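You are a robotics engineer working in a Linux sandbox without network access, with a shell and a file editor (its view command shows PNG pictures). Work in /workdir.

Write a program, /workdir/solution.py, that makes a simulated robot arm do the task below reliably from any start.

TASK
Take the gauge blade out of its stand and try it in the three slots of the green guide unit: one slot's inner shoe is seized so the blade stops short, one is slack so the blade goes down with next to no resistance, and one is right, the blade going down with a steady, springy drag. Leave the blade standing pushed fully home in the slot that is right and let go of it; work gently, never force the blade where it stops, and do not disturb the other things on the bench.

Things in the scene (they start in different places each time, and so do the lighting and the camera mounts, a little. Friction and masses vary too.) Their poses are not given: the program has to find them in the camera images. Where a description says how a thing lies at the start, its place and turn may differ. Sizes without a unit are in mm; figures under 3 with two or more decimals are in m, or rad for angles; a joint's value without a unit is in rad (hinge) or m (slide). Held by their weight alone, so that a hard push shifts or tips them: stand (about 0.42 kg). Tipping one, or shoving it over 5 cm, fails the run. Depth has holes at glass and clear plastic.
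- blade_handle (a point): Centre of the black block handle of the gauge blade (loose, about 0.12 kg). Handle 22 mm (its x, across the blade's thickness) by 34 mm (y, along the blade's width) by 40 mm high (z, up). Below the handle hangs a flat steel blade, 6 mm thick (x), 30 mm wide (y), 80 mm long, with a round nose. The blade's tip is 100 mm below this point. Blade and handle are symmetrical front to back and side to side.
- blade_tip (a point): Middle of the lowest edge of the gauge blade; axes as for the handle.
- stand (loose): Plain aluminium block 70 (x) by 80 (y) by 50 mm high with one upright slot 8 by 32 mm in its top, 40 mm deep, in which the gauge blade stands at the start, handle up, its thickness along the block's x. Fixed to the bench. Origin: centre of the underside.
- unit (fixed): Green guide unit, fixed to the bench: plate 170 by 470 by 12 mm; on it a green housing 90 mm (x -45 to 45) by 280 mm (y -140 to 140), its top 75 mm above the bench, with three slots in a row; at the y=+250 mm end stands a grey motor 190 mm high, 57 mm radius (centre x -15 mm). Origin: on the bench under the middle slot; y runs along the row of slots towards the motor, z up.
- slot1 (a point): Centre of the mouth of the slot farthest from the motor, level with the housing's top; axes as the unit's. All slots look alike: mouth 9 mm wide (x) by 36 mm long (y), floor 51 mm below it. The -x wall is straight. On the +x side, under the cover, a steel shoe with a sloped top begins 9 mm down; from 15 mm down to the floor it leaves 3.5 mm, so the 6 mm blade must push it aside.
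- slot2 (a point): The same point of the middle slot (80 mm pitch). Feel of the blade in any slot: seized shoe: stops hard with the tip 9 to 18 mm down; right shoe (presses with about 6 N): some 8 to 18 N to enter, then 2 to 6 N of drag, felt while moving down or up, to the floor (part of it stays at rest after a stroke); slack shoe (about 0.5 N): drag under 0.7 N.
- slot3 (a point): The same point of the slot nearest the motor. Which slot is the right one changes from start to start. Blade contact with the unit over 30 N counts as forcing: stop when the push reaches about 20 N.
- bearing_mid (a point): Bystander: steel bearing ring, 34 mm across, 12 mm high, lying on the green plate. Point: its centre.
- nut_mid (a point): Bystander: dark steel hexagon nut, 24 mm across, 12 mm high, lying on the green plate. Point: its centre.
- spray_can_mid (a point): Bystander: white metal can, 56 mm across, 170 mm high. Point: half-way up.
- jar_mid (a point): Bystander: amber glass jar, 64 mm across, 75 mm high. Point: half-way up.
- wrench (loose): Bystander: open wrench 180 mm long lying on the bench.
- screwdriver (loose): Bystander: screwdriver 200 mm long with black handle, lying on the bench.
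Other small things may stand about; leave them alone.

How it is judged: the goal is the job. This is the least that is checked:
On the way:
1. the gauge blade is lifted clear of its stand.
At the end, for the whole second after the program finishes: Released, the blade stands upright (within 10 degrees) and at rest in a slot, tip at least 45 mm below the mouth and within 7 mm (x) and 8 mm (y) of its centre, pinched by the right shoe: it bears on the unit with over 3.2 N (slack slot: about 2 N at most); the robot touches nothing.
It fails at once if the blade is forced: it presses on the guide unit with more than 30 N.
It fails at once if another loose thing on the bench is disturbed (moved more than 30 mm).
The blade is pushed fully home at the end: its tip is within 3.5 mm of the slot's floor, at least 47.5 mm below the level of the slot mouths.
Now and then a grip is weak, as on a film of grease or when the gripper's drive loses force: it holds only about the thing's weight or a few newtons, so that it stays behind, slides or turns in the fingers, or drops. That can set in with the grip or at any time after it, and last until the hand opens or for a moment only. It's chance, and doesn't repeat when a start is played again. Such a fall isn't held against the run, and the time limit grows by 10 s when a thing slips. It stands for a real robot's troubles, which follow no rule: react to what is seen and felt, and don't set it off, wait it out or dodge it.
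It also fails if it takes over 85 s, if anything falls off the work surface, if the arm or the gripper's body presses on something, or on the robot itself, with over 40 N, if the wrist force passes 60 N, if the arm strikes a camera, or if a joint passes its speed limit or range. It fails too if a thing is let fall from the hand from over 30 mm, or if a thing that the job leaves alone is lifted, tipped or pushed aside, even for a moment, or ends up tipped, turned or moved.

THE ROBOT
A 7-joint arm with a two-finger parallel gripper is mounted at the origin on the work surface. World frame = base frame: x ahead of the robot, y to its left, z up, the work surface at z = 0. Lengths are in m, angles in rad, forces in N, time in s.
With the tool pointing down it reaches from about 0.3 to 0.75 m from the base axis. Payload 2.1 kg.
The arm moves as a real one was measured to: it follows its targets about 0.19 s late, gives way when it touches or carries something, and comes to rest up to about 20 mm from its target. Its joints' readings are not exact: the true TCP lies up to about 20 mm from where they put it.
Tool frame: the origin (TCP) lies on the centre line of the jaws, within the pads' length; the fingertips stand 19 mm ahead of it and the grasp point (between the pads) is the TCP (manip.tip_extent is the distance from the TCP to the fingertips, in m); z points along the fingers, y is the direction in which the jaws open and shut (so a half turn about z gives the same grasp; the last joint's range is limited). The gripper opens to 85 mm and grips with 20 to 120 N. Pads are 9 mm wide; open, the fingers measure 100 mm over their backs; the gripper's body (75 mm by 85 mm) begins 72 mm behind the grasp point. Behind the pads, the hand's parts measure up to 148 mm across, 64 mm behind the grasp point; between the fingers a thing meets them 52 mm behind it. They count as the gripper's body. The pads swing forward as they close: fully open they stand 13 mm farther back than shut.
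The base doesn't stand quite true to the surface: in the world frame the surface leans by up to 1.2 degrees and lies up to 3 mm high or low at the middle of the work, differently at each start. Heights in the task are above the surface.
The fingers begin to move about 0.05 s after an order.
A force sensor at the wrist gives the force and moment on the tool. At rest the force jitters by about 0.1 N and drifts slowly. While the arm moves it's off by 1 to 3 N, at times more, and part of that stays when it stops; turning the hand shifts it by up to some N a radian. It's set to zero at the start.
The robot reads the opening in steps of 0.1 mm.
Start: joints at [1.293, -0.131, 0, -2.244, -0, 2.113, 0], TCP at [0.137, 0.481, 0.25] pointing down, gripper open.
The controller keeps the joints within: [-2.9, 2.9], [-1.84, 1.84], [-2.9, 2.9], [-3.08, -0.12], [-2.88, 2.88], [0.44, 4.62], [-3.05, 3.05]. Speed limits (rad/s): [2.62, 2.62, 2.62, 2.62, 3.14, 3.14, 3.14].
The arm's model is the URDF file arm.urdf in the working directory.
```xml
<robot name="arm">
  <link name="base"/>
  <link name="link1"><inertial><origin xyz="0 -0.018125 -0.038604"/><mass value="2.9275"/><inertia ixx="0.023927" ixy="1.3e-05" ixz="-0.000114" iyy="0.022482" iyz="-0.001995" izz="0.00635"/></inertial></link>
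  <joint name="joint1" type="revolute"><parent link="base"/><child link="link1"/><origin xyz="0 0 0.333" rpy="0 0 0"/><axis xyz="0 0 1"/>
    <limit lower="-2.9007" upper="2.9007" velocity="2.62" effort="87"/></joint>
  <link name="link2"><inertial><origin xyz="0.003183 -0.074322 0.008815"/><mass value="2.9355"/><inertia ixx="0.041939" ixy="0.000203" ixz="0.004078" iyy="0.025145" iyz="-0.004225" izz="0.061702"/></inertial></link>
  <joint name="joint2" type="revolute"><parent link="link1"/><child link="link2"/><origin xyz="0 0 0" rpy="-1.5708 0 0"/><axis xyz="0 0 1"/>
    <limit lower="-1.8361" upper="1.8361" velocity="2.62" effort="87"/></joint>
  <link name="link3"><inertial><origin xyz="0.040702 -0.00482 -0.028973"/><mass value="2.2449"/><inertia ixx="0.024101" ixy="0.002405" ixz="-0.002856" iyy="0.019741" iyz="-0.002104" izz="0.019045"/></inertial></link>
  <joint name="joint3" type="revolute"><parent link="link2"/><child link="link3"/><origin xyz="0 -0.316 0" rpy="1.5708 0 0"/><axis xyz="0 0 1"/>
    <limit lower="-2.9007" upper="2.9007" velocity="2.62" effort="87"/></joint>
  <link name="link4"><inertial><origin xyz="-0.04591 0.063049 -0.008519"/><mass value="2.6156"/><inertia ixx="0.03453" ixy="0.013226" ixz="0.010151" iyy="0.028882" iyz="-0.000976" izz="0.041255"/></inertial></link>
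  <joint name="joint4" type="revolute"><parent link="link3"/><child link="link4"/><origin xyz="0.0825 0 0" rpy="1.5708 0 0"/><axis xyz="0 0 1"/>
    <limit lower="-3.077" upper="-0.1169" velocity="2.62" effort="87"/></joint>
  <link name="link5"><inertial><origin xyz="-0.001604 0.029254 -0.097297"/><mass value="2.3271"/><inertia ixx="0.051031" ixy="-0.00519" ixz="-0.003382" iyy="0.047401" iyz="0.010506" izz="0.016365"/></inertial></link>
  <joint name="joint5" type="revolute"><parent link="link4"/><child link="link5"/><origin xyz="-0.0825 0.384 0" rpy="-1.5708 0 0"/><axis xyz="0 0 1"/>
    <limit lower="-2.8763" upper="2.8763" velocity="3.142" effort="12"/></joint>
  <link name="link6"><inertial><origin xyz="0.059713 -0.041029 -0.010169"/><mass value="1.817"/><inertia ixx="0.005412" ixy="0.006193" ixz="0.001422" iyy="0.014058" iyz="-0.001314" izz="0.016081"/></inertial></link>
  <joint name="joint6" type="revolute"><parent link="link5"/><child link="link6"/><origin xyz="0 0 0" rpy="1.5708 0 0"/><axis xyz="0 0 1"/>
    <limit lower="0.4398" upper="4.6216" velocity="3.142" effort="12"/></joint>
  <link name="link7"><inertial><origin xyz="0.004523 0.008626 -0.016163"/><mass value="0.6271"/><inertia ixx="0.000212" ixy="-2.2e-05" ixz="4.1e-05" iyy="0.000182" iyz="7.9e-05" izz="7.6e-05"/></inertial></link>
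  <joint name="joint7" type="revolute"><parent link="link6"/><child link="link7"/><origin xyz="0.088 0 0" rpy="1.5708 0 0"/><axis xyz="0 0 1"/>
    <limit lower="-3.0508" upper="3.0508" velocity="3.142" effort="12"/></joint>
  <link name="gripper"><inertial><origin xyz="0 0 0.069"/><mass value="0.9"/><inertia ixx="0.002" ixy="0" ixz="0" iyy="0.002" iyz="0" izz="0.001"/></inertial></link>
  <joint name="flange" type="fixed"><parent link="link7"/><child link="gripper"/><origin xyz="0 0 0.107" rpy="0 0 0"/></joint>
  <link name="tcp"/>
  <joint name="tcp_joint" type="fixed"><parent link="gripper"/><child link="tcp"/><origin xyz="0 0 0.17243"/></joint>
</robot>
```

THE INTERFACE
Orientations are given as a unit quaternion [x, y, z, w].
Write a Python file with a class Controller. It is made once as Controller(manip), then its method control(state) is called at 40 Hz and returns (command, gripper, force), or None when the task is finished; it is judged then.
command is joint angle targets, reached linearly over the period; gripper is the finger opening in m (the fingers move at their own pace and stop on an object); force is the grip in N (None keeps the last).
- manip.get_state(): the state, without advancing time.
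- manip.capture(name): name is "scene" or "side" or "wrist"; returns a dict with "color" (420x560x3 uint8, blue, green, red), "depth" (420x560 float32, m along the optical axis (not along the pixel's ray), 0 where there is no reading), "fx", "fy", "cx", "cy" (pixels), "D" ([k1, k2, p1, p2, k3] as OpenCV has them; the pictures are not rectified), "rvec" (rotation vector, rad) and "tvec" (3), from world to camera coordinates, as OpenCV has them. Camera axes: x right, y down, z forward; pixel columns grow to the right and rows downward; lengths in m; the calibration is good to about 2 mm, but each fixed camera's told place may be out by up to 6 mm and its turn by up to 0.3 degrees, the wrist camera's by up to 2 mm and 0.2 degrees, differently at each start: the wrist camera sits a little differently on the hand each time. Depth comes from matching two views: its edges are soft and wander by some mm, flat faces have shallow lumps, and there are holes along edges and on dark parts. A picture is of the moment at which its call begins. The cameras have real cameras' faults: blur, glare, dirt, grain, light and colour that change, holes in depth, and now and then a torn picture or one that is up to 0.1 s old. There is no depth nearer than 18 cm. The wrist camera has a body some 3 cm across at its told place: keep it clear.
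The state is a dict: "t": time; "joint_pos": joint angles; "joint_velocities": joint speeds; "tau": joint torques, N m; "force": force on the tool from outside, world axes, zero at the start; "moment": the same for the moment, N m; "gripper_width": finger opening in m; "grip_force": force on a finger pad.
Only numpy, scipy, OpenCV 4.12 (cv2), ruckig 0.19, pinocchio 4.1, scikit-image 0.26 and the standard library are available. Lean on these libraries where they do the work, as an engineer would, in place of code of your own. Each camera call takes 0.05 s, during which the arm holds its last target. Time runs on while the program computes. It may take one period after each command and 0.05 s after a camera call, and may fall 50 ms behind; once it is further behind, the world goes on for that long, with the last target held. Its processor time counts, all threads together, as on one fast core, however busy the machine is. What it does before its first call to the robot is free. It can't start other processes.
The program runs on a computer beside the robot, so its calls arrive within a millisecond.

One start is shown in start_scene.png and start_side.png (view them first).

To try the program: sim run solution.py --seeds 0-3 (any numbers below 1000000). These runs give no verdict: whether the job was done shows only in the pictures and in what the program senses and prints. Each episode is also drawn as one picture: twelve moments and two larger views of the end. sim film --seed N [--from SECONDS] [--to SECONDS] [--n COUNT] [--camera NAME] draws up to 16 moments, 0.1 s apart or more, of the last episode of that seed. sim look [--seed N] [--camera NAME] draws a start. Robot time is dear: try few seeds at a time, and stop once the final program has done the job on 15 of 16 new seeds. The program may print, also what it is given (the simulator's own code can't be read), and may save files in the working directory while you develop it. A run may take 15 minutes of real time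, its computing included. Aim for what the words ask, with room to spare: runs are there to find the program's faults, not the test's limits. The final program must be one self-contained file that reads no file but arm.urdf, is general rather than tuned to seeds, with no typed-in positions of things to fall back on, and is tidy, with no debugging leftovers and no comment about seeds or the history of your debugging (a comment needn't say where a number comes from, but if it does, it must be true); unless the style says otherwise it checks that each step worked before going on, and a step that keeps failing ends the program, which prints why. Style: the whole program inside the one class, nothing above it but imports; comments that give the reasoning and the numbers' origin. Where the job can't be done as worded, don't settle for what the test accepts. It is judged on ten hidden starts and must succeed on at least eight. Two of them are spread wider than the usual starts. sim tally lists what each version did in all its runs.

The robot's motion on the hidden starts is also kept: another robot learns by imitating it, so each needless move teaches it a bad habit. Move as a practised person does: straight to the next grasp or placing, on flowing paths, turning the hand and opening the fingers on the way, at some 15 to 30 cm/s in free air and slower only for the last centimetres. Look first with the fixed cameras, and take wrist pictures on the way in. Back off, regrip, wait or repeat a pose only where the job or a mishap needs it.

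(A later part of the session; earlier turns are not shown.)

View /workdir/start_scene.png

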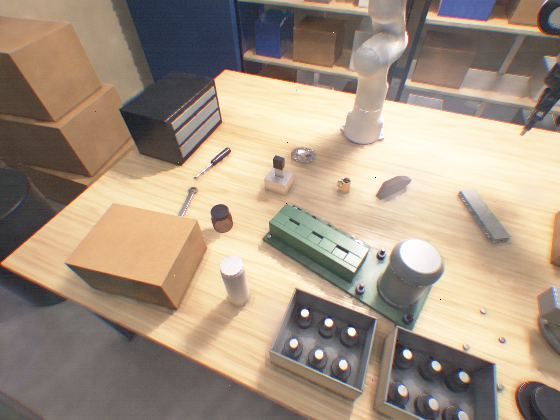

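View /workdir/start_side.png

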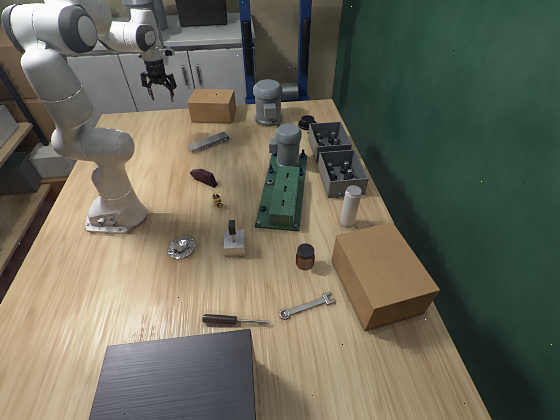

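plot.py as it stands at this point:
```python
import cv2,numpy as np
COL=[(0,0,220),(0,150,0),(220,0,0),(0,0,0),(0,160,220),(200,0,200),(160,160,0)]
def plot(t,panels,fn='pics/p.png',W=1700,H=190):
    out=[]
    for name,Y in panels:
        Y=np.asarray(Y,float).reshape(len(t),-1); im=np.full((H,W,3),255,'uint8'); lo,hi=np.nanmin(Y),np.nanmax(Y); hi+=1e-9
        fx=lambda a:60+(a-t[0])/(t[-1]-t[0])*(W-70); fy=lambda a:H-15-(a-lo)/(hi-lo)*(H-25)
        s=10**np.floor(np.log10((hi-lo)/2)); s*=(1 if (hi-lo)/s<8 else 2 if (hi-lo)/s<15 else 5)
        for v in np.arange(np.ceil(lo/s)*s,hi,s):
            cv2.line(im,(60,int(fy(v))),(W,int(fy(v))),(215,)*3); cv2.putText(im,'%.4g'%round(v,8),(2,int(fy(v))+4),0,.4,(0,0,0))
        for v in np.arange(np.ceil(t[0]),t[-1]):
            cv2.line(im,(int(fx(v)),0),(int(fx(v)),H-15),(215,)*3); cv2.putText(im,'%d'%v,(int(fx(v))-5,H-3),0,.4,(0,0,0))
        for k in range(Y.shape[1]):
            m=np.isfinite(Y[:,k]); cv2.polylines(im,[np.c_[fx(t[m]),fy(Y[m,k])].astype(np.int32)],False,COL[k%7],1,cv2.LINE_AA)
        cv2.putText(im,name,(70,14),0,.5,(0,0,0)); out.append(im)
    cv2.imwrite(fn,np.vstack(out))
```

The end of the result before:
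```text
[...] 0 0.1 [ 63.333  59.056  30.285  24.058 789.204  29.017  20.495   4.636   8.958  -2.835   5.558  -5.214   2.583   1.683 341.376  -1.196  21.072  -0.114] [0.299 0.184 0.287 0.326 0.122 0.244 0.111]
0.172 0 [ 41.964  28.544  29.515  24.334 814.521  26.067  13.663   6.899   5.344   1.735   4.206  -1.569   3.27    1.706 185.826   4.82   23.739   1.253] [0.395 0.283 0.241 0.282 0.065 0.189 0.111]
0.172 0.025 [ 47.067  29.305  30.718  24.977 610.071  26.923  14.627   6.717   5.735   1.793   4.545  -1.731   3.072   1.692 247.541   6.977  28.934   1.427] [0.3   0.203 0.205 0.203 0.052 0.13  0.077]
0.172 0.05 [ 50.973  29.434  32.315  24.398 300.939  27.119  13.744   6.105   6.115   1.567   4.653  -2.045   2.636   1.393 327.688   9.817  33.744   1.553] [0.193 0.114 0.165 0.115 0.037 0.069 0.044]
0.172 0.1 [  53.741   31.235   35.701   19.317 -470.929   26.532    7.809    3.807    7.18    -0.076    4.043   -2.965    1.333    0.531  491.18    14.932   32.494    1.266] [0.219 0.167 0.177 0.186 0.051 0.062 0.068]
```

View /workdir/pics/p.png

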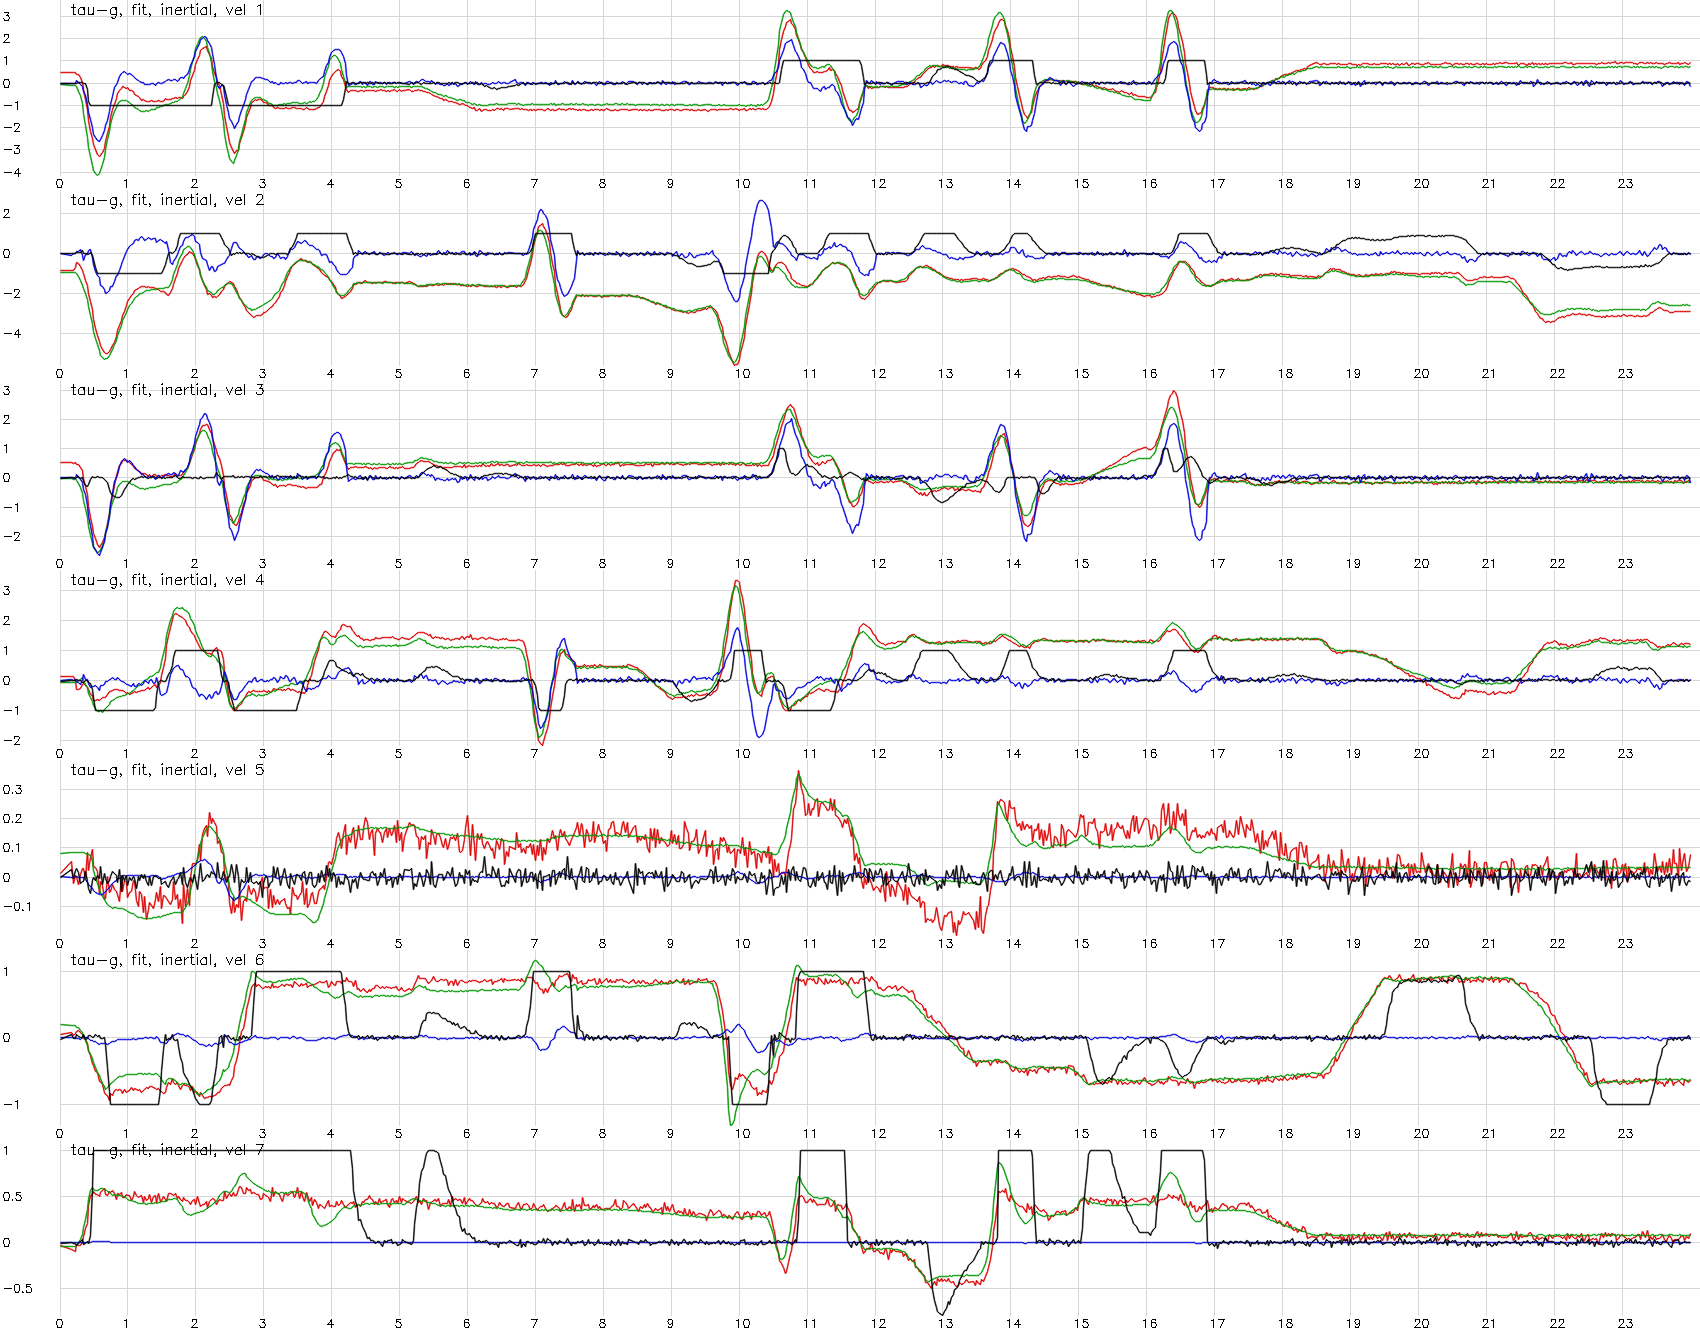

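```bash
cd /workdir; cat > idn2.py <<'E'
exec(open('idn.py').read().split('def fit')[0])
def fit(d,off,lp=0):
    tt=np.arange(0,t[-1],.005); t0=np.r_[0,t[1:]-0]; 
    ts=np.c_[t,t+.025].ravel()+np.tile([1e-6,0],len(t)); cs=np.stack([np.r_[cmd[:1],cmd[:-1]],cmd],1).reshape(-1,7)
    cc=np.stack([np.interp(tt,ts,cs[:,j]) for j in range(7)],1)
    if lp:
        for i in range(1,len(cc)): cc[i]=cc[i-1]+(cc[i]-cc[i-1])*(1-np.exp(-.005/lp))
    dl=np.stack([np.interp(t-d,tt,cc[:,j]) for j in range(7)],1); e=dl-q
    A=[]
    for J,ee,vv,qq,gg in zip(Js,e,v,q,G):
        J=J.copy(); z=c.fk(qq)[:3,2]*-off; J[:3]+=np.cross(J[3:].T,z).T
        A.append(np.c_[np.diag(ee),-np.diag(vv),J[:3].T@J[:3]@ee,J[3:].T@J[3:]@ee,-J[:3].T@J[:3]@vv,-J[3:].T@J[3:]@vv,np.eye(7),J.T])
    A=np.array(A)[10:]; y=(tau-G)[10:].ravel(); x=np.linalg.lstsq(A.reshape(len(y),-1),y,rcond=None)[0]
    return x,(A@x),((tau-G)[10:]-A@x).std(0)
for off,lp in ((.15,0),(.172,0),(.2,0),(.172,.03)):
  for d in (.03,.06,.07,.08):
    x,p,r=fit(d,off,lp); print(off,lp,d,x[:18].round(1),r)
print(fit(.07,.172)[0][18:])
x,p,r=fit(.07,.172)
for j in range(7):
    for s in (1,-1):
        m=(s*v[:,j]>.02); 
        if m.sum()>5: print(j,s,np.percentile((tau-G-I)[m,j],[10,50,90]))
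E
python idn2.py data/e6.pkl
```

```text
0.15 0 0.03 [ 31.1  28.3  54.3  26.1 555.2  25.1  12.1   4.3   5.9   7.3   5.2  -1.9   2.7   1.3 294.8  11.1  31.9   2. ] [0.15  0.149 0.107 0.158 0.051 0.079 0.067]
0.15 0 0.06 [ 38.9  30.2  49.5  25.1 445.5  25.8  10.9   4.3   6.6   4.8   5.2  -1.8   2.3   1.  382.   13.6  35.3   1.9] [0.048 0.061 0.043 0.054 0.036 0.04  0.031]
0.15 0 0.07 [ 41.8  31.1  47.4  24.1 407.8  26.   10.1   4.2   6.9   3.8   5.1  -1.8   2.1   0.9 413.1  14.3  35.7   1.8] [0.055 0.056 0.049 0.057 0.035 0.046 0.032]
0.15 0 0.08 [ 44.6  32.1  45.1  22.8 375.6  26.3   9.2   4.1   7.1   2.8   4.9  -1.8   1.9   0.7 442.5  14.9  35.3   1.6] [0.099 0.08  0.078 0.09  0.038 0.059 0.041]
0.172 0 0.03 [  31.2   26.4   54.2   26.5 -112.5   24.8   12.     4.3    5.6    7.4    5.2   -1.8    2.6    1.3  296.7   11.3   32.1    2. ] [0.15  0.149 0.109 0.153 0.048 0.085 0.068]
0.172 0 0.06 [  39.    27.5   49.3   25.6 -241.8   25.4   10.6    4.3    6.3    4.9    5.2   -1.7    2.1    0.9  386.    14.2   35.7    2. ] [0.047 0.057 0.043 0.045 0.03  0.033 0.031]
0.172 0 0.07 [  41.8   28.    47.2   24.6 -280.1   25.5    9.6    4.2    6.5    3.9    5.    -1.7    1.9    0.8  418.2   15.    36.2    1.9] [0.053 0.05  0.047 0.051 0.029 0.031 0.031]
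0.172 0 0.08 [  44.7   28.6   44.9   23.2 -308.6   25.7    8.6    4.     6.8    2.8    4.8   -1.7    1.7    0.7  448.8   15.7   35.9    1.7] [0.096 0.075 0.075 0.088 0.033 0.039 0.04 ]
0.2 0 0.03 [  31.7   24.1   53.6   27.3 -951.2   24.4   12.     4.4    5.3    7.4    5.3   -1.7    2.4    1.3  297.2   11.5   32.2    2.1] [0.151 0.151 0.11  0.154 0.054 0.102 0.07 ]
0.2 0 0.06 [   39.6    24.1    48.6    26.4 -1102.2    24.7    10.4     4.3     5.9     4.8     5.2    -1.6     1.8     0.9   388.     14.5    35.9     2. ] [0.048 0.058 0.045 0.06  0.041 0.06  0.031]
0.2 0 0.07 [   42.5    24.1    46.4    25.4 -1140.4    24.8     9.4     4.2     6.1     3.8     5.     -1.6     1.6     0.8   421.1    15.5    36.5     1.9] [0.053 0.049 0.049 0.069 0.04  0.055 0.031]
0.2 0 0.08 [   45.4    24.3    44.     24.1 -1164.1    24.9     8.2     4.1     6.3     2.7     4.8    -1.6     1.4     0.6   452.8    16.3    36.3     1.8] [0.095 0.073 0.076 0.103 0.042 0.055 0.039]
0.172 0.03 0.03 [  37.3   27.6   50.7   26.  -211.6   25.3   11.     4.2    6.2    5.6    5.2   -1.7    2.1    1.   371.8   13.8   34.5    2. ] [0.065 0.068 0.053 0.057 0.033 0.038 0.035]
0.172 0.03 0.06 [  45.4   29.3   44.4   22.6 -308.9   25.8    8.1    3.8    6.9    2.7    4.6   -1.6    1.5    0.6  463.2   16.1   34.1    1.6] [0.113 0.094 0.086 0.109 0.035 0.047 0.044]
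0.172 0.03 0.07 [  48.    30.2   42.    20.9 -319.8   26.     7.1    3.5    7.1    1.6    4.3   -1.6    1.3    0.4  488.9   16.6   32.4    1.5] [0.169 0.136 0.125 0.154 0.042 0.061 0.057]
0.172 0.03 0.08 [  50.4   31.3   39.7   19.2 -314.1   26.2    6.2    3.2    7.3    0.7    3.9   -1.6    1.     0.4  509.2   16.8   29.8    1.3] [0.228 0.181 0.167 0.197 0.051 0.074 0.069]
[-0.092 -0.053 -0.105 -0.353  0.01  -0.117  0.063 -0.956 -0.348  0.263  0.052 -0.069  0.127]
0 1 [0.577 0.754 1.061]
0 -1 [-1.18  -0.886 -0.576]
1 1 [-1.155 -1.004 -0.845]
1 -1 [-3.148 -3.01  -2.484]
2 1 [0.459 1.058 1.183]
2 -1 [-0.491 -0.392 -0.024]
3 1 [1.273 1.4   1.678]
3 -1 [-0.546 -0.386 -0.267]
5 1 [0.774 0.845 0.908]
5 -1 [-0.779 -0.688 -0.62 ]
6 1 [0.394 0.459 0.534]
6 -1 [-0.462 -0.422 -0.39 ]
```

```bash
cd /workdir; cat > armsim.py <<'E'
"""Offline stand-in for the arm, fitted to logged runs (for tuning only)."""
import numpy as np,pinocchio as pin
class Arm:
    def __init__(s,q,fr=(.85,1.,.7,.9,.7,.77,.44),dm=.3,arm=.1,delay=.065,contact=None):
        s.m=pin.buildModelFromUrdf('arm.urdf');s.d=s.m.createData();s.q=np.array(q);s.v=np.zeros(7);s.t=0
        s.fr=np.array(fr);s.dm=dm;s.arm=arm;s.delay=delay;s.T=[-1,0];s.C=[s.q.copy()]*2;s.f=np.zeros(7);s.contact=contact;s.F=np.zeros(3)
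        s.g=s.m.getFrameId('gripper');s.tcp=s.m.getFrameId('tcp');s.peak=0
    def step(s,cmd=None,T=.025):
        s.T.append(s.t+T);s.C.append(s.C[-1] if cmd is None else np.array(cmd));s.T=s.T[-12:];s.C=s.C[-12:];h=.0025;C=np.array(s.C)
        for _ in range(round(T/h)):
            c=np.array([np.interp(s.t-s.delay,s.T,C[:,j]) for j in range(7)])
            J=pin.computeFrameJacobian(s.m,s.d,s.q,s.g,pin.LOCAL_WORLD_ALIGNED).copy()
            K=np.diag([40,30,50,25,35,25,10.])+J.T@np.diag([400]*3+[15]*3)@J
            D=np.diag([4,6,5,5,3,2,1.])+J.T@np.diag([37]*3+[2]*3)@J
            M=pin.crba(s.m,s.d,s.q);M=np.triu(M)+np.triu(M,1).T+s.arm*np.eye(7)
            cor=pin.nonLinearEffects(s.m,s.d,s.q,s.v).copy()-pin.computeGeneralizedGravity(s.m,s.d,s.q)
            tau=K@(c-s.q)-D@s.v-cor+J[2]*-9.81*s.dm
            if s.contact:
                Jt=pin.computeFrameJacobian(s.m,s.d,s.q,s.tcp,pin.LOCAL_WORLD_ALIGNED).copy();pin.framesForwardKinematics(s.m,s.d,s.q)
                s.F=s.contact(s.d.oMf[s.tcp].translation,Jt[:3]@s.v);tau+=Jt[:3].T@s.F;s.peak=max(s.peak,s.F[2])
            W=np.linalg.inv(M+h*D)*h;v=s.v+W@(tau+s.f)
            for _ in range(6):
                for j in range(7):
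                    n=min(max(s.f[j]-v[j]/W[j,j],-s.fr[j]),s.fr[j]);v+=W[:,j]*(n-s.f[j]);s.f[j]=n
            s.v=v;s.q=s.q+h*v;s.t+=h
    def state(s): return dict(t=s.t,joint_pos=s.q.copy(),joint_velocities=s.v+np.random.randn(7)*.001,force=s.F+np.random.randn(3)*.2,gripper_width=.022,grip_force=50,moment=np.zeros(3))
if __name__=='__main__':
    import pickle
    log,_=pickle.load(open('data/e6.pkl','rb'))
    for kw in (dict(),dict(dm=.15),dict(dm=.2,arm=.25)):
        a=Arm(log[0]['joint_pos'],**kw);E=[]
        for l,n in zip(log,log[1:]):
            E.append(a.q-l['joint_pos']);gap=n['t']-l['t']-.025
            if gap>.01:a.step(None,gap)
            a.step(l['cmd'])
        print(kw,(np.mean(E,0)*1e3).round(1),(np.std(E,0)*1e3).round(1))
E
OMP_NUM_THREADS=1 python armsim.py
```

```text
{} [-2.5 -6.6  4.2 -7.5  0.   1.3  4. ] [1.2 1.5 1.6 1.  0.  0.9 2.2]
{'dm': 0.15} [ -2.5 -10.4   4.2  -5.1   0.   -0.5   4. ] [1.2 1.8 1.6 1.1 0.  0.9 2.2]
{'dm': 0.2, 'arm': 0.25} [-1.3 -8.7  3.8 -6.   0.   1.2  8.3] [2.6 1.6 1.7 1.8 0.  4.  8.3]
```

```bash
cd /workdir; cat > core.py <<'E'
from collections import deque
import cv2
import numpy as np
import pinocchio as pin
from ruckig import InputParameter, Ruckig, Trajectory

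class Controller:
    JOINT_K = np.array([40., 30, 50, 25, 35, 25, 10])
    JOINT_D = np.array([4., 6, 5, 5, 3, 2, 1])
    FLANGE_K = np.array([400.] * 3 + [15.] * 3)
    FLANGE_D = np.array([37.] * 3 + [2.] * 3)
    FRICTION = np.array([.85, 1., .7, .9, .7, .77, .44])
    LEAD = 0.09
    FC=.8; LAM=6; V0=.008; KP=.5; KI=3.
    def __init__(self, manip):
        self.manip=manip
        self.model = pin.buildModelFromUrdf("arm.urdf"); self.data = self.model.createData()
        self.tcp = self.model.getFrameId("tcp"); self.flange=self.model.getFrameId("gripper")
        self.strokes=[]; self.trim=np.zeros(7); self.push=np.zeros(3); self.creep=np.zeros(6); self.touching=False
        self.planned=deque(maxlen=12)
    def begin(self,st):
        self.state=st; self.q_ref=st['joint_pos'].copy(); T=self.fk(self.q_ref)
        self.goal=np.r_[T[:3,3],0,0,np.arctan2(T[1,0],T[0,0])]; self.t_last=st['t']
        self.planned.append(np.r_[st['t'],self.q_ref])
    def fk(self,q):
        pin.framesForwardKinematics(self.model,self.data,q)
        return self.data.oMf[self.tcp].homogeneous.copy()
    def jacobian(self,q,frame):
        return pin.computeFrameJacobian(self.model,self.data,q,frame,pin.LOCAL_WORLD_ALIGNED).copy()
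    def rotation(self,x):
        c,s=np.cos(x[5]),np.sin(x[5])
        return pin.exp3(np.array([x[3],x[4],0.]))@np.array([[c,s,0],[s,-c,0],[0,0,-1.]])
    def move(self,goal,speed=.28,accel=.7):
        step=goal-self.goal
        size=max(np.linalg.norm(step[:3]),np.linalg.norm(step[3:])*.2,1e-6)
        inp=InputParameter(1); inp.target_position=[1.]; inp.max_velocity=[speed/size]; inp.max_acceleration=[accel/size]; inp.max_jerk=[5*accel/size]
        tr=Trajectory(1); Ruckig(1).calculate(inp,tr); t0=self.state['t']+self.LEAD
        self.strokes.append((t0,step,tr)); self.goal=goal.copy(); return t0+tr.duration
    def reference(self,t):
        self.strokes=[s for s in self.strokes if t<s[0]+s[2].duration]
        x,v,a=self.goal.copy(),self.creep.copy(),np.zeros(6)
        for t0,step,tr in self.strokes:
            (s,),(ds,),(dds,)=tr.at_time(max(t-t0,0))
            x+=(s-1)*step; v+=ds*step; a+=dds*step
        return x,v,a
    def servo(self,extra=0):
        t,q=self.state['t'],self.state['joint_pos']; dt=min(t-self.t_last,.1); self.t_last=t
        x,v,a=self.reference(t+self.LEAD+extra); R=self.rotation(x)
        for _ in range(2):
            T=self.fk(self.q_ref); Jt=self.jacobian(self.q_ref,self.tcp)
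            inv=np.linalg.inv(np.vstack([Jt,np.eye(7)[2]]))[:,:6]
            self.q_ref=self.q_ref+inv@np.r_[x[:3]-T[:3,3],pin.log3(R@T[:3,:3].T)]
        dq,ddq=inv@v,inv@a
        self.planned.append(np.r_[t+self.LEAD+extra,self.q_ref]); H=np.array(self.planned)
        e=np.array([np.interp(t,H[:,0],H[:,j+1]) for j in range(7)])-q
        J=self.jacobian(self.q_ref,self.flange)
        K=np.diag(self.JOINT_K)+J.T*self.FLANGE_K@J; D=np.diag(self.JOINT_D)+J.T*self.FLANGE_D@J
        if not self.touching: self.trim+=self.KI*dt*K@np.clip(e,-.004,.004)
        inertial=pin.rnea(self.model,self.data,self.q_ref,dq,ddq)-pin.computeGeneralizedGravity(self.model,self.data,self.q_ref)
        tau=inertial+.1*ddq+D@dq+self.FC*self.FRICTION*np.tanh((dq+self.LAM*e)/self.V0)+self.trim+Jt[:3].T@self.push
        self.e=e
        return self.q_ref+self.KP*e+np.linalg.solve(K,tau)
E
cat > tt.py <<'E'
import core,armsim,numpy as np,sys
from plot import plot
def run(fs=1,show=False,**kw):
    a=armsim.Arm([1.293,-.1265,0,-2.2433,0,2.1126,0],fr=np.array((.85,1.,.7,.9,.7,.77,.44))*fs)
    c=core.Controller(None);c.__dict__.update(kw);c.begin(a.state());L=[];res=[]
    def go(g,v,hold,pic=False):
        te=c.move(np.array(g),v);n=0
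        while a.t<te+hold:
            n+=1;p=pic and n%6==0
            c.state=a.state();a.step(c.servo(.025*p))
            if p:a.step(None,.05)
            J=c.jacobian(a.q,c.tcp);e=J@c.e;tip=e[:3]+np.cross(e[3:],[0,0,-.1]);L.append(np.r_[a.t,tip*1e3,e[3:]*1e3,J[:3]@a.v])
        res.append(np.linalg.norm(tip[:2])*1e3)
    go([.5,-.3,.25,0,0,-1.5],.3,0);go([.51,-.305,.16,.02,.03,-1.45],.15,.1,True);go([.51,-.305,.11,.02,.03,-1.45],.08,.4)
    go([.51,-.305,.2,.02,.03,-1.45],.15,0);go([.55,0,.2,.02,.03,-1.7],.28,0,True);go([.553,0.002,.18,.01,.03,-1.7],.06,.3,True);go([.552,0.003,.18,.01,.03,-1.7],.06,.5);go([.552,0.003,.13,.01,.03,-1.7],.03,.3)
    go([.552,0.003,.19,.01,.03,-1.7],.1,0);go([.56,0.083,.19,.01,.03,-1.7],.2,.3,True);go([.56,0.083,.19,.01,.03,-1.7],.2,1.)
    L=np.array(L);print(fs,kw,np.round(res,1),'rms',np.sqrt((L[L[:,0]>4,1:7]**2).mean(0)).round(2))
    if show:plot(L[:,0],[('tip',np.clip(L[:,1:4],-5,5)),('rot',np.clip(L[:,4:7],-20,20)),('v',L[:,7:])],H=300)
if __name__=='__main__':
  for fs in (1,.7,1.3):
    run(fs,show=fs==1)
    for kw in (dict(KP=0),dict(KP=1),dict(KI=1.5),dict(KI=5),dict(LAM=3),dict(V0=.02),dict(FC=.6),dict(FC=1.)): run(fs,**kw)
E
export OMP_NUM_THREADS=1; time python tt.py
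```

View /workdir/pics/p.png

```text
1 {} [1.7 0.4 0.3 0.3 0.5 0.7 0.2 0.1 0.4 0.7 0.5] rms [0.52 0.47 0.69 1.53 1.64 1.79]
1 {'KP': 0} [1.7 0.9 0.2 0.9 0.4 1.5 0.4 0.1 2.  1.3 0.6] rms [0.87 0.63 0.69 1.96 2.59 2.94]
1 {'KP': 1} [1.  0.4 0.5 0.7 1.  0.4 0.5 0.2 0.2 0.7 0.5] rms [0.52 0.51 0.73 1.23 1.39 1.75]
1 {'KI': 1.5} [1.9 0.7 0.3 0.9 0.4 0.7 0.3 0.2 0.9 0.8 0.2] rms [0.55 0.48 0.59 1.7  1.85 1.6 ]
1 {'KI': 5} [1.  0.7 0.6 0.3 0.5 0.6 0.2 0.3 0.4 0.6 0.6] rms [0.71 0.52 0.78 1.42 1.79 1.68]
1 {'LAM': 3} [1.8 0.2 0.3 0.4 0.7 1.1 0.4 0.1 0.5 1.1 0.5] rms [0.59 0.58 0.66 1.95 1.65 2.33]
1 {'V0': 0.02} [2.  0.3 0.3 0.6 0.7 1.3 0.4 0.3 0.7 1.4 0.7] rms [0.67 0.73 0.83 2.03 1.95 2.64]
1 {'FC': 0.6} [2.9 0.7 0.3 2.  1.5 1.5 0.4 0.1 2.4 1.4 0.6] rms [1.15 0.76 1.1  2.27 3.93 3.2 ]
1 {'FC': 1.0} [1.1 0.1 0.3 0.  0.8 0.5 0.3 0.3 0.3 0.5 0.5] rms [0.32 0.42 0.34 0.69 0.47 0.41]
0.7 {} [1.1 0.1 0.3 0.1 0.7 0.8 0.7 0.1 0.5 0.6 0.5] rms [0.44 0.38 0.35 0.58 0.81 0.56]
0.7 {'KP': 0} [1.4 0.2 0.3 0.2 1.4 0.3 0.7 0.1 0.5 0.6 0.4] rms [0.53 0.48 0.44 0.67 0.94 0.73]
0.7 {'KP': 1} [0.9 0.3 0.2 0.3 1.  0.3 0.4 0.2 0.5 0.3 0.3] rms [0.35 0.51 0.4  0.56 0.7  0.59]
0.7 {'KI': 1.5} [1.2 0.4 0.4 0.2 0.8 0.7 0.7 0.3 0.4 0.6 0.6] rms [0.44 0.43 0.39 0.53 0.8  0.85]
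0.7 {'KI': 5} [0.8 0.3 0.1 0.3 1.  0.4 0.6 0.  0.6 0.4 0.2] rms [0.46 0.41 0.41 0.54 0.88 0.51]
0.7 {'LAM': 3} [1.1 0.  0.3 0.1 1.5 0.3 0.7 0.2 0.4 0.5 0.5] rms [0.41 0.47 0.37 0.81 0.86 0.59]
0.7 {'V0': 0.02} [1.2 0.2 0.2 0.1 0.6 0.5 0.6 0.3 0.4 0.5 0.4] rms [0.42 0.44 0.45 0.76 0.91 0.82]
0.7 {'FC': 0.6} [1.4 0.2 0.3 0.1 0.9 0.5 0.2 0.1 0.2 0.6 0.5] rms [0.35 0.33 0.45 1.03 0.74 0.94]
0.7 {'FC': 1.0} [2.1 0.9 0.5 0.4 1.4 1.2 0.9 0.  0.2 1.7 0.3] rms [1.27 0.75 0.89 1.29 3.38 2.04]
1.3 {} [3.8 0.9 0.3 2.5 2.4 1.8 0.4 0.1 3.  1.8 0.5] rms [1.43 0.98 1.33 2.78 5.03 4.24]
1.3 {'KP': 0} [6.4 1.6 0.4 4.6 4.2 2.5 0.5 0.1 5.9 3.3 0.6] rms [2.31 1.4  1.93 3.76 7.78 6.65]
1.3 {'KP': 1} [2.1 1.  0.5 2.3 1.4 1.3 0.6 0.6 1.7 1.  0.2] rms [1.23 0.74 1.14 2.31 3.95 3.1 ]
1.3 {'KI': 1.5} [2.5 1.1 1.5 3.4 2.4 2.  1.4 0.1 2.8 2.1 1.8] rms [1.63 1.24 1.31 3.42 5.67 4.51]
1.3 {'KI': 5} [2.9 1.7 0.4 2.3 1.5 2.2 0.2 0.3 2.7 1.1 0.9] rms [1.53 0.77 1.32 2.58 4.88 3.65]
1.3 {'LAM': 3} [3.8 0.7 0.3 2.2 2.6 2.  0.8 0.1 3.  1.7 0.7] rms [1.42 1.12 1.33 3.12 5.04 5.02]
1.3 {'V0': 0.02} [3.9 0.8 0.4 2.4 2.7 2.2 1.  0.3 3.  2.  1.3] rms [1.45 1.26 1.37 3.25 5.24 5.23]
1.3 {'FC': 0.6} [5.5 2.2 1.  3.6 3.5 2.6 1.1 0.1 4.4 3.1 1.3] rms [2.16 1.4  1.74 3.74 7.33 6.19]
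1.3 {'FC': 1.0} [2.2 0.5 0.3 1.2 0.7 0.9 0.2 0.1 1.4 1.1 0.5] rms [0.79 0.64 0.87 1.92 2.77 2.64]

real	1m39.926s
user	1m38.651s
sys	0m0.203s
```

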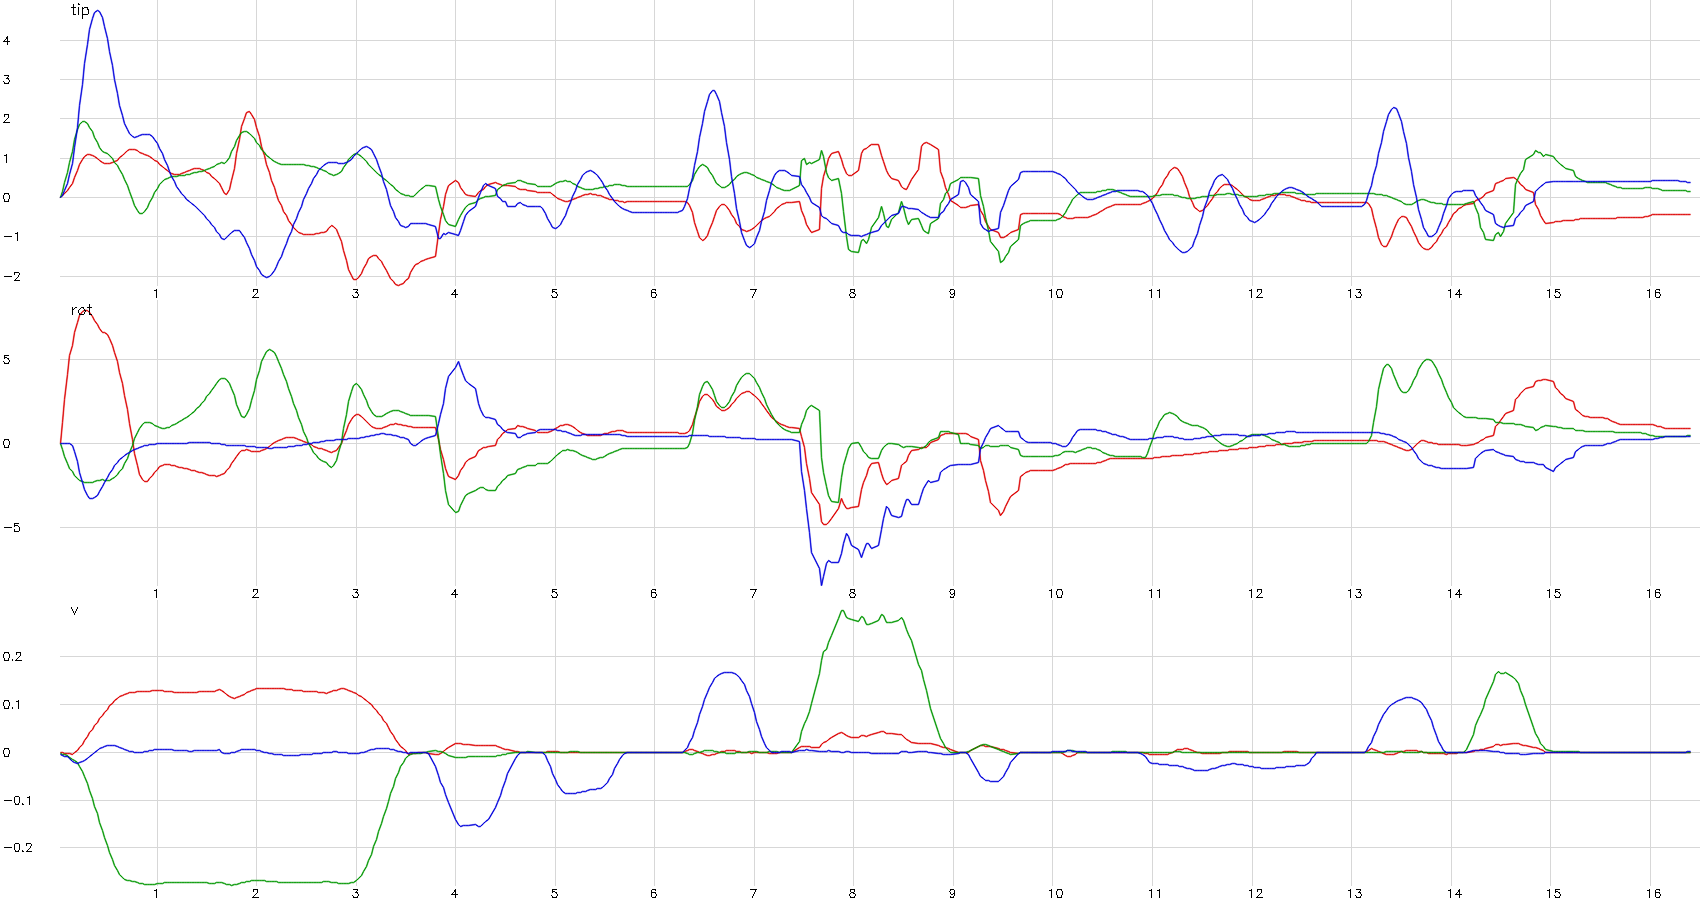

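```bash
cd /workdir; cat > vis.py <<'E'
import cv2,numpy as np,pinocchio as pin
from scipy.optimize import least_squares
class V:
    UNIT=np.array([[0,0,.045,.14]]+[[0,y,.0045,.018] for y in(-.08,0,.08)])
    STAND=np.array([[0,0,.035,.04]]); HANDLE=np.array([[0,0,.011,.017]])
    rays={}
    def axes(self,pose):
        return pin.exp3(np.array([pose[3],pose[4],0.]))@pin.exp3(np.array([0,0,pose[5]]))
    def points(self,pic,origin,axes):
        key=pic['fx']
        if key not in self.rays:
            K=np.array([[pic['fx'],0,pic['cx']],[0,pic['fy'],pic['cy']],[0,0,1]])
            h,w=pic['depth'].shape
            uv=np.stack(np.meshgrid(np.arange(w),np.arange(h)),-1).astype(np.float32)
            r=cv2.undistortPoints(uv.reshape(-1,1,2),K,pic['D']).reshape(h,w,2)
            self.rays[key]=np.dstack([r,np.ones((h,w),np.float32)])
        d=cv2.medianBlur(pic['depth'],3); d[d==0]=np.nan
        R=cv2.Rodrigues(pic['rvec'])[0]
        return cv2.transform(self.rays[key]*d[...,None],axes.T@np.c_[R.T,-R.T@pic['tvec']-origin])
    def plane(self,P,bands):
        A=np.c_[P[:,:2],np.ones(len(P))]; c=np.array([0,0,np.median(P[:,2])])
        for b in bands:
            m=np.abs(P[:,2]-A@c)<b
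            c=np.linalg.lstsq(A[m],P[m,2],rcond=None)[0]
        return c
    def outline_gap(self,xy,rects):
        d=np.abs(xy[...,None,:]-rects[:,:2])-rects[:,2:]
        d=np.hypot(*np.moveaxis(np.maximum(d,0),-1,0))+np.minimum(d.max(-1),0)
        d[...,1:]*=-1
        return d.max(-1)
    def fit_face(self,pic,guess,rects,height,reach):
        A=self.axes(guess); P=self.points(pic,guess[:3],A)
        S=P[::6,::6].reshape(-1,3); S=S[(np.abs(S[:,2]+height)<.035)&(np.hypot(S[:,0],S[:,1])<.3)]
        if len(S)<300: return None
        c=self.plane(S,(.015,.006,.003,.002))
        x,y,z=cv2.split(P); h=z-np.float32(c[0])*x-np.float32(c[1])*y-np.float32(c[2]+height)
        near=(np.abs(x)<rects[0,2]+reach+.005)&(np.abs(y)<rects[0,3]+reach+.005)
        top=near&(np.abs(h)<.007)
        if top.sum()<150: return None
        level=np.median(h[top]); h-=level
        grow=lambda m,n:cv2.dilate(m.astype(np.uint8),np.ones((n,n),np.uint8))>0
        hidden=cv2.morphologyEx(np.isnan(h).astype(np.uint8),cv2.MORPH_OPEN,np.ones((5,5),np.uint8))|(h>.004)
        edge=near&(np.abs(h)<.003)&grow(~(h>-.003),3)&grow(h<-.006,7)&~grow(hidden,9)
        E=P[edge][:,:2].astype(float)
        if len(E)<40: return None
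        g=np.arange(-reach,reach+1e-4,.004); G=np.stack(np.meshgrid(g,g),-1).reshape(-1,2)
        cost=np.minimum(np.abs(self.outline_gap(E[::1+len(E)//120]-G[:,None],rects)),.005).sum(1)
        def gap(p):
            cs,sn=np.cos(p[2]),np.sin(p[2]); return self.outline_gap((E-p[:2])@[[cs,-sn],[sn,cs]],rects)+.0007
        f=least_squares(gap,[*G[cost.argmin()],0],loss='soft_l1',f_scale=.0007,x_scale=[1,1,20],max_nfev=15,ftol=1e-4)
        p=f.x; n=A@[-c[0],-c[1],1]; n/=np.linalg.norm(n)
        self.dbg=(len(E),np.mean(np.abs(f.fun)<.0015).round(2),(np.median(f.fun)*1e3).round(2),(level*1e3).round(1),edge)
        return np.r_[guess[:3]+A@[p[0],p[1],c@[p[0],p[1],1]+height+level],-n[1],n[0],guess[5]+p[2]]
if __name__=='__main__':
    import pickle,time
    np.set_printoptions(precision=4,suppress=True,linewidth=200);cv2.setNumThreads(1)
    log,pics=pickle.load(open('data/e6.pkl','rb'));v=V();ims=[]
    for p in pics[1:]:
        for g,r,h in ([([.426,-.1965,.04,0,0,2.775],v.STAND,.05),([.426,-.1965,.12,0,0,2.775],v.HANDLE,.13)] if p['tag'][0]=='h' else [([.468,.117,.067,0,0,.052],v.UNIT,.075)]):
            t=time.time();o=v.fit_face(p,np.array(g),r,h,.028);print(p['tag'],o,v.dbg[:4],round(time.time()-t,3))
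            p['color'][v.dbg[4]]=(0,0,255)
        ims.append(p['color'])
    cv2.imwrite('pics/v.png',np.vstack([np.hstack(ims[i:i+6:2]) for i in (0,6)]))
E
python vis.py
```

View /workdir/pics/v.png

```text
h120 [ 0.4331 -0.2044  0.0518 -0.0184 -0.0415  2.7481] (295, np.float64(0.95), np.float64(-0.47), np.float32(0.1)) 0.175
h120 [ 0.4299 -0.2027  0.1315 -0.0184 -0.0415  2.7724] (154, np.float64(1.0), np.float64(-0.4), np.float32(-0.1)) 0.025
h120 [ 0.4333 -0.2046  0.0519 -0.0184 -0.0416  2.7524] (288, np.float64(0.9), np.float64(-0.54), np.float32(0.1)) 0.024
h120 [ 0.4301 -0.203   0.1315 -0.0184 -0.0416  2.7524] (160, np.float64(0.99), np.float64(-0.49), np.float32(-0.0)) 0.022
h70 [ 0.4327 -0.203   0.0514 -0.0175 -0.0419  2.7505] (307, np.float64(1.0), np.float64(-0.21), np.float32(0.1)) 0.024
h70 [ 0.4299 -0.2013  0.1311 -0.0175 -0.0419  2.7495] (189, np.float64(1.0), np.float64(-0.23), np.float32(-0.1)) 0.022
h70 [ 0.4327 -0.2031  0.0515 -0.0175 -0.042   2.7543] (313, np.float64(0.98), np.float64(-0.22), np.float32(0.1)) 0.022
h70 [ 0.4296 -0.2012  0.1312 -0.0175 -0.042   2.761 ] (195, np.float64(1.0), np.float64(-0.26), np.float32(-0.1)) 0.022
u [ 0.4809  0.1143  0.0789 -0.0031 -0.0503  0.0541] (1013, np.float64(0.99), np.float64(-0.13), np.float32(0.1)) 0.064
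u [ 0.4808  0.1143  0.0786 -0.0036 -0.0504  0.0511] (965, np.float64(1.0), np.float64(-0.13), np.float32(0.1)) 0.064
u [ 0.4815  0.1165  0.0795  0.0021 -0.0514  0.0527] (1006, np.float64(1.0), np.float64(-0.13), np.float32(0.1)) 0.067
u [ 0.4817  0.1165  0.0795  0.0021 -0.0513  0.0534] (1065, np.float64(0.99), np.float64(-0.15), np.float32(0.2)) 0.08
u [ 0.4824  0.1189  0.0798  0.0074 -0.0515  0.0555] (615, np.float64(0.97), np.float64(-0.13), np.float32(0.2)) 0.061
u [ 0.482   0.1189  0.0797  0.007  -0.0516  0.0525] (615, np.float64(0.98), np.float64(-0.23), np.float32(0.2)) 0.067
u [ 0.4816  0.1194  0.0792  0.0074 -0.0514  0.0571] (611, np.float64(1.0), np.float64(-0.04), np.float32(0.2)) 0.062
u [ 0.4823  0.1188  0.0795  0.0072 -0.0516  0.0552] (644, np.float64(0.97), np.float64(-0.11), np.float32(0.2)) 0.059
```

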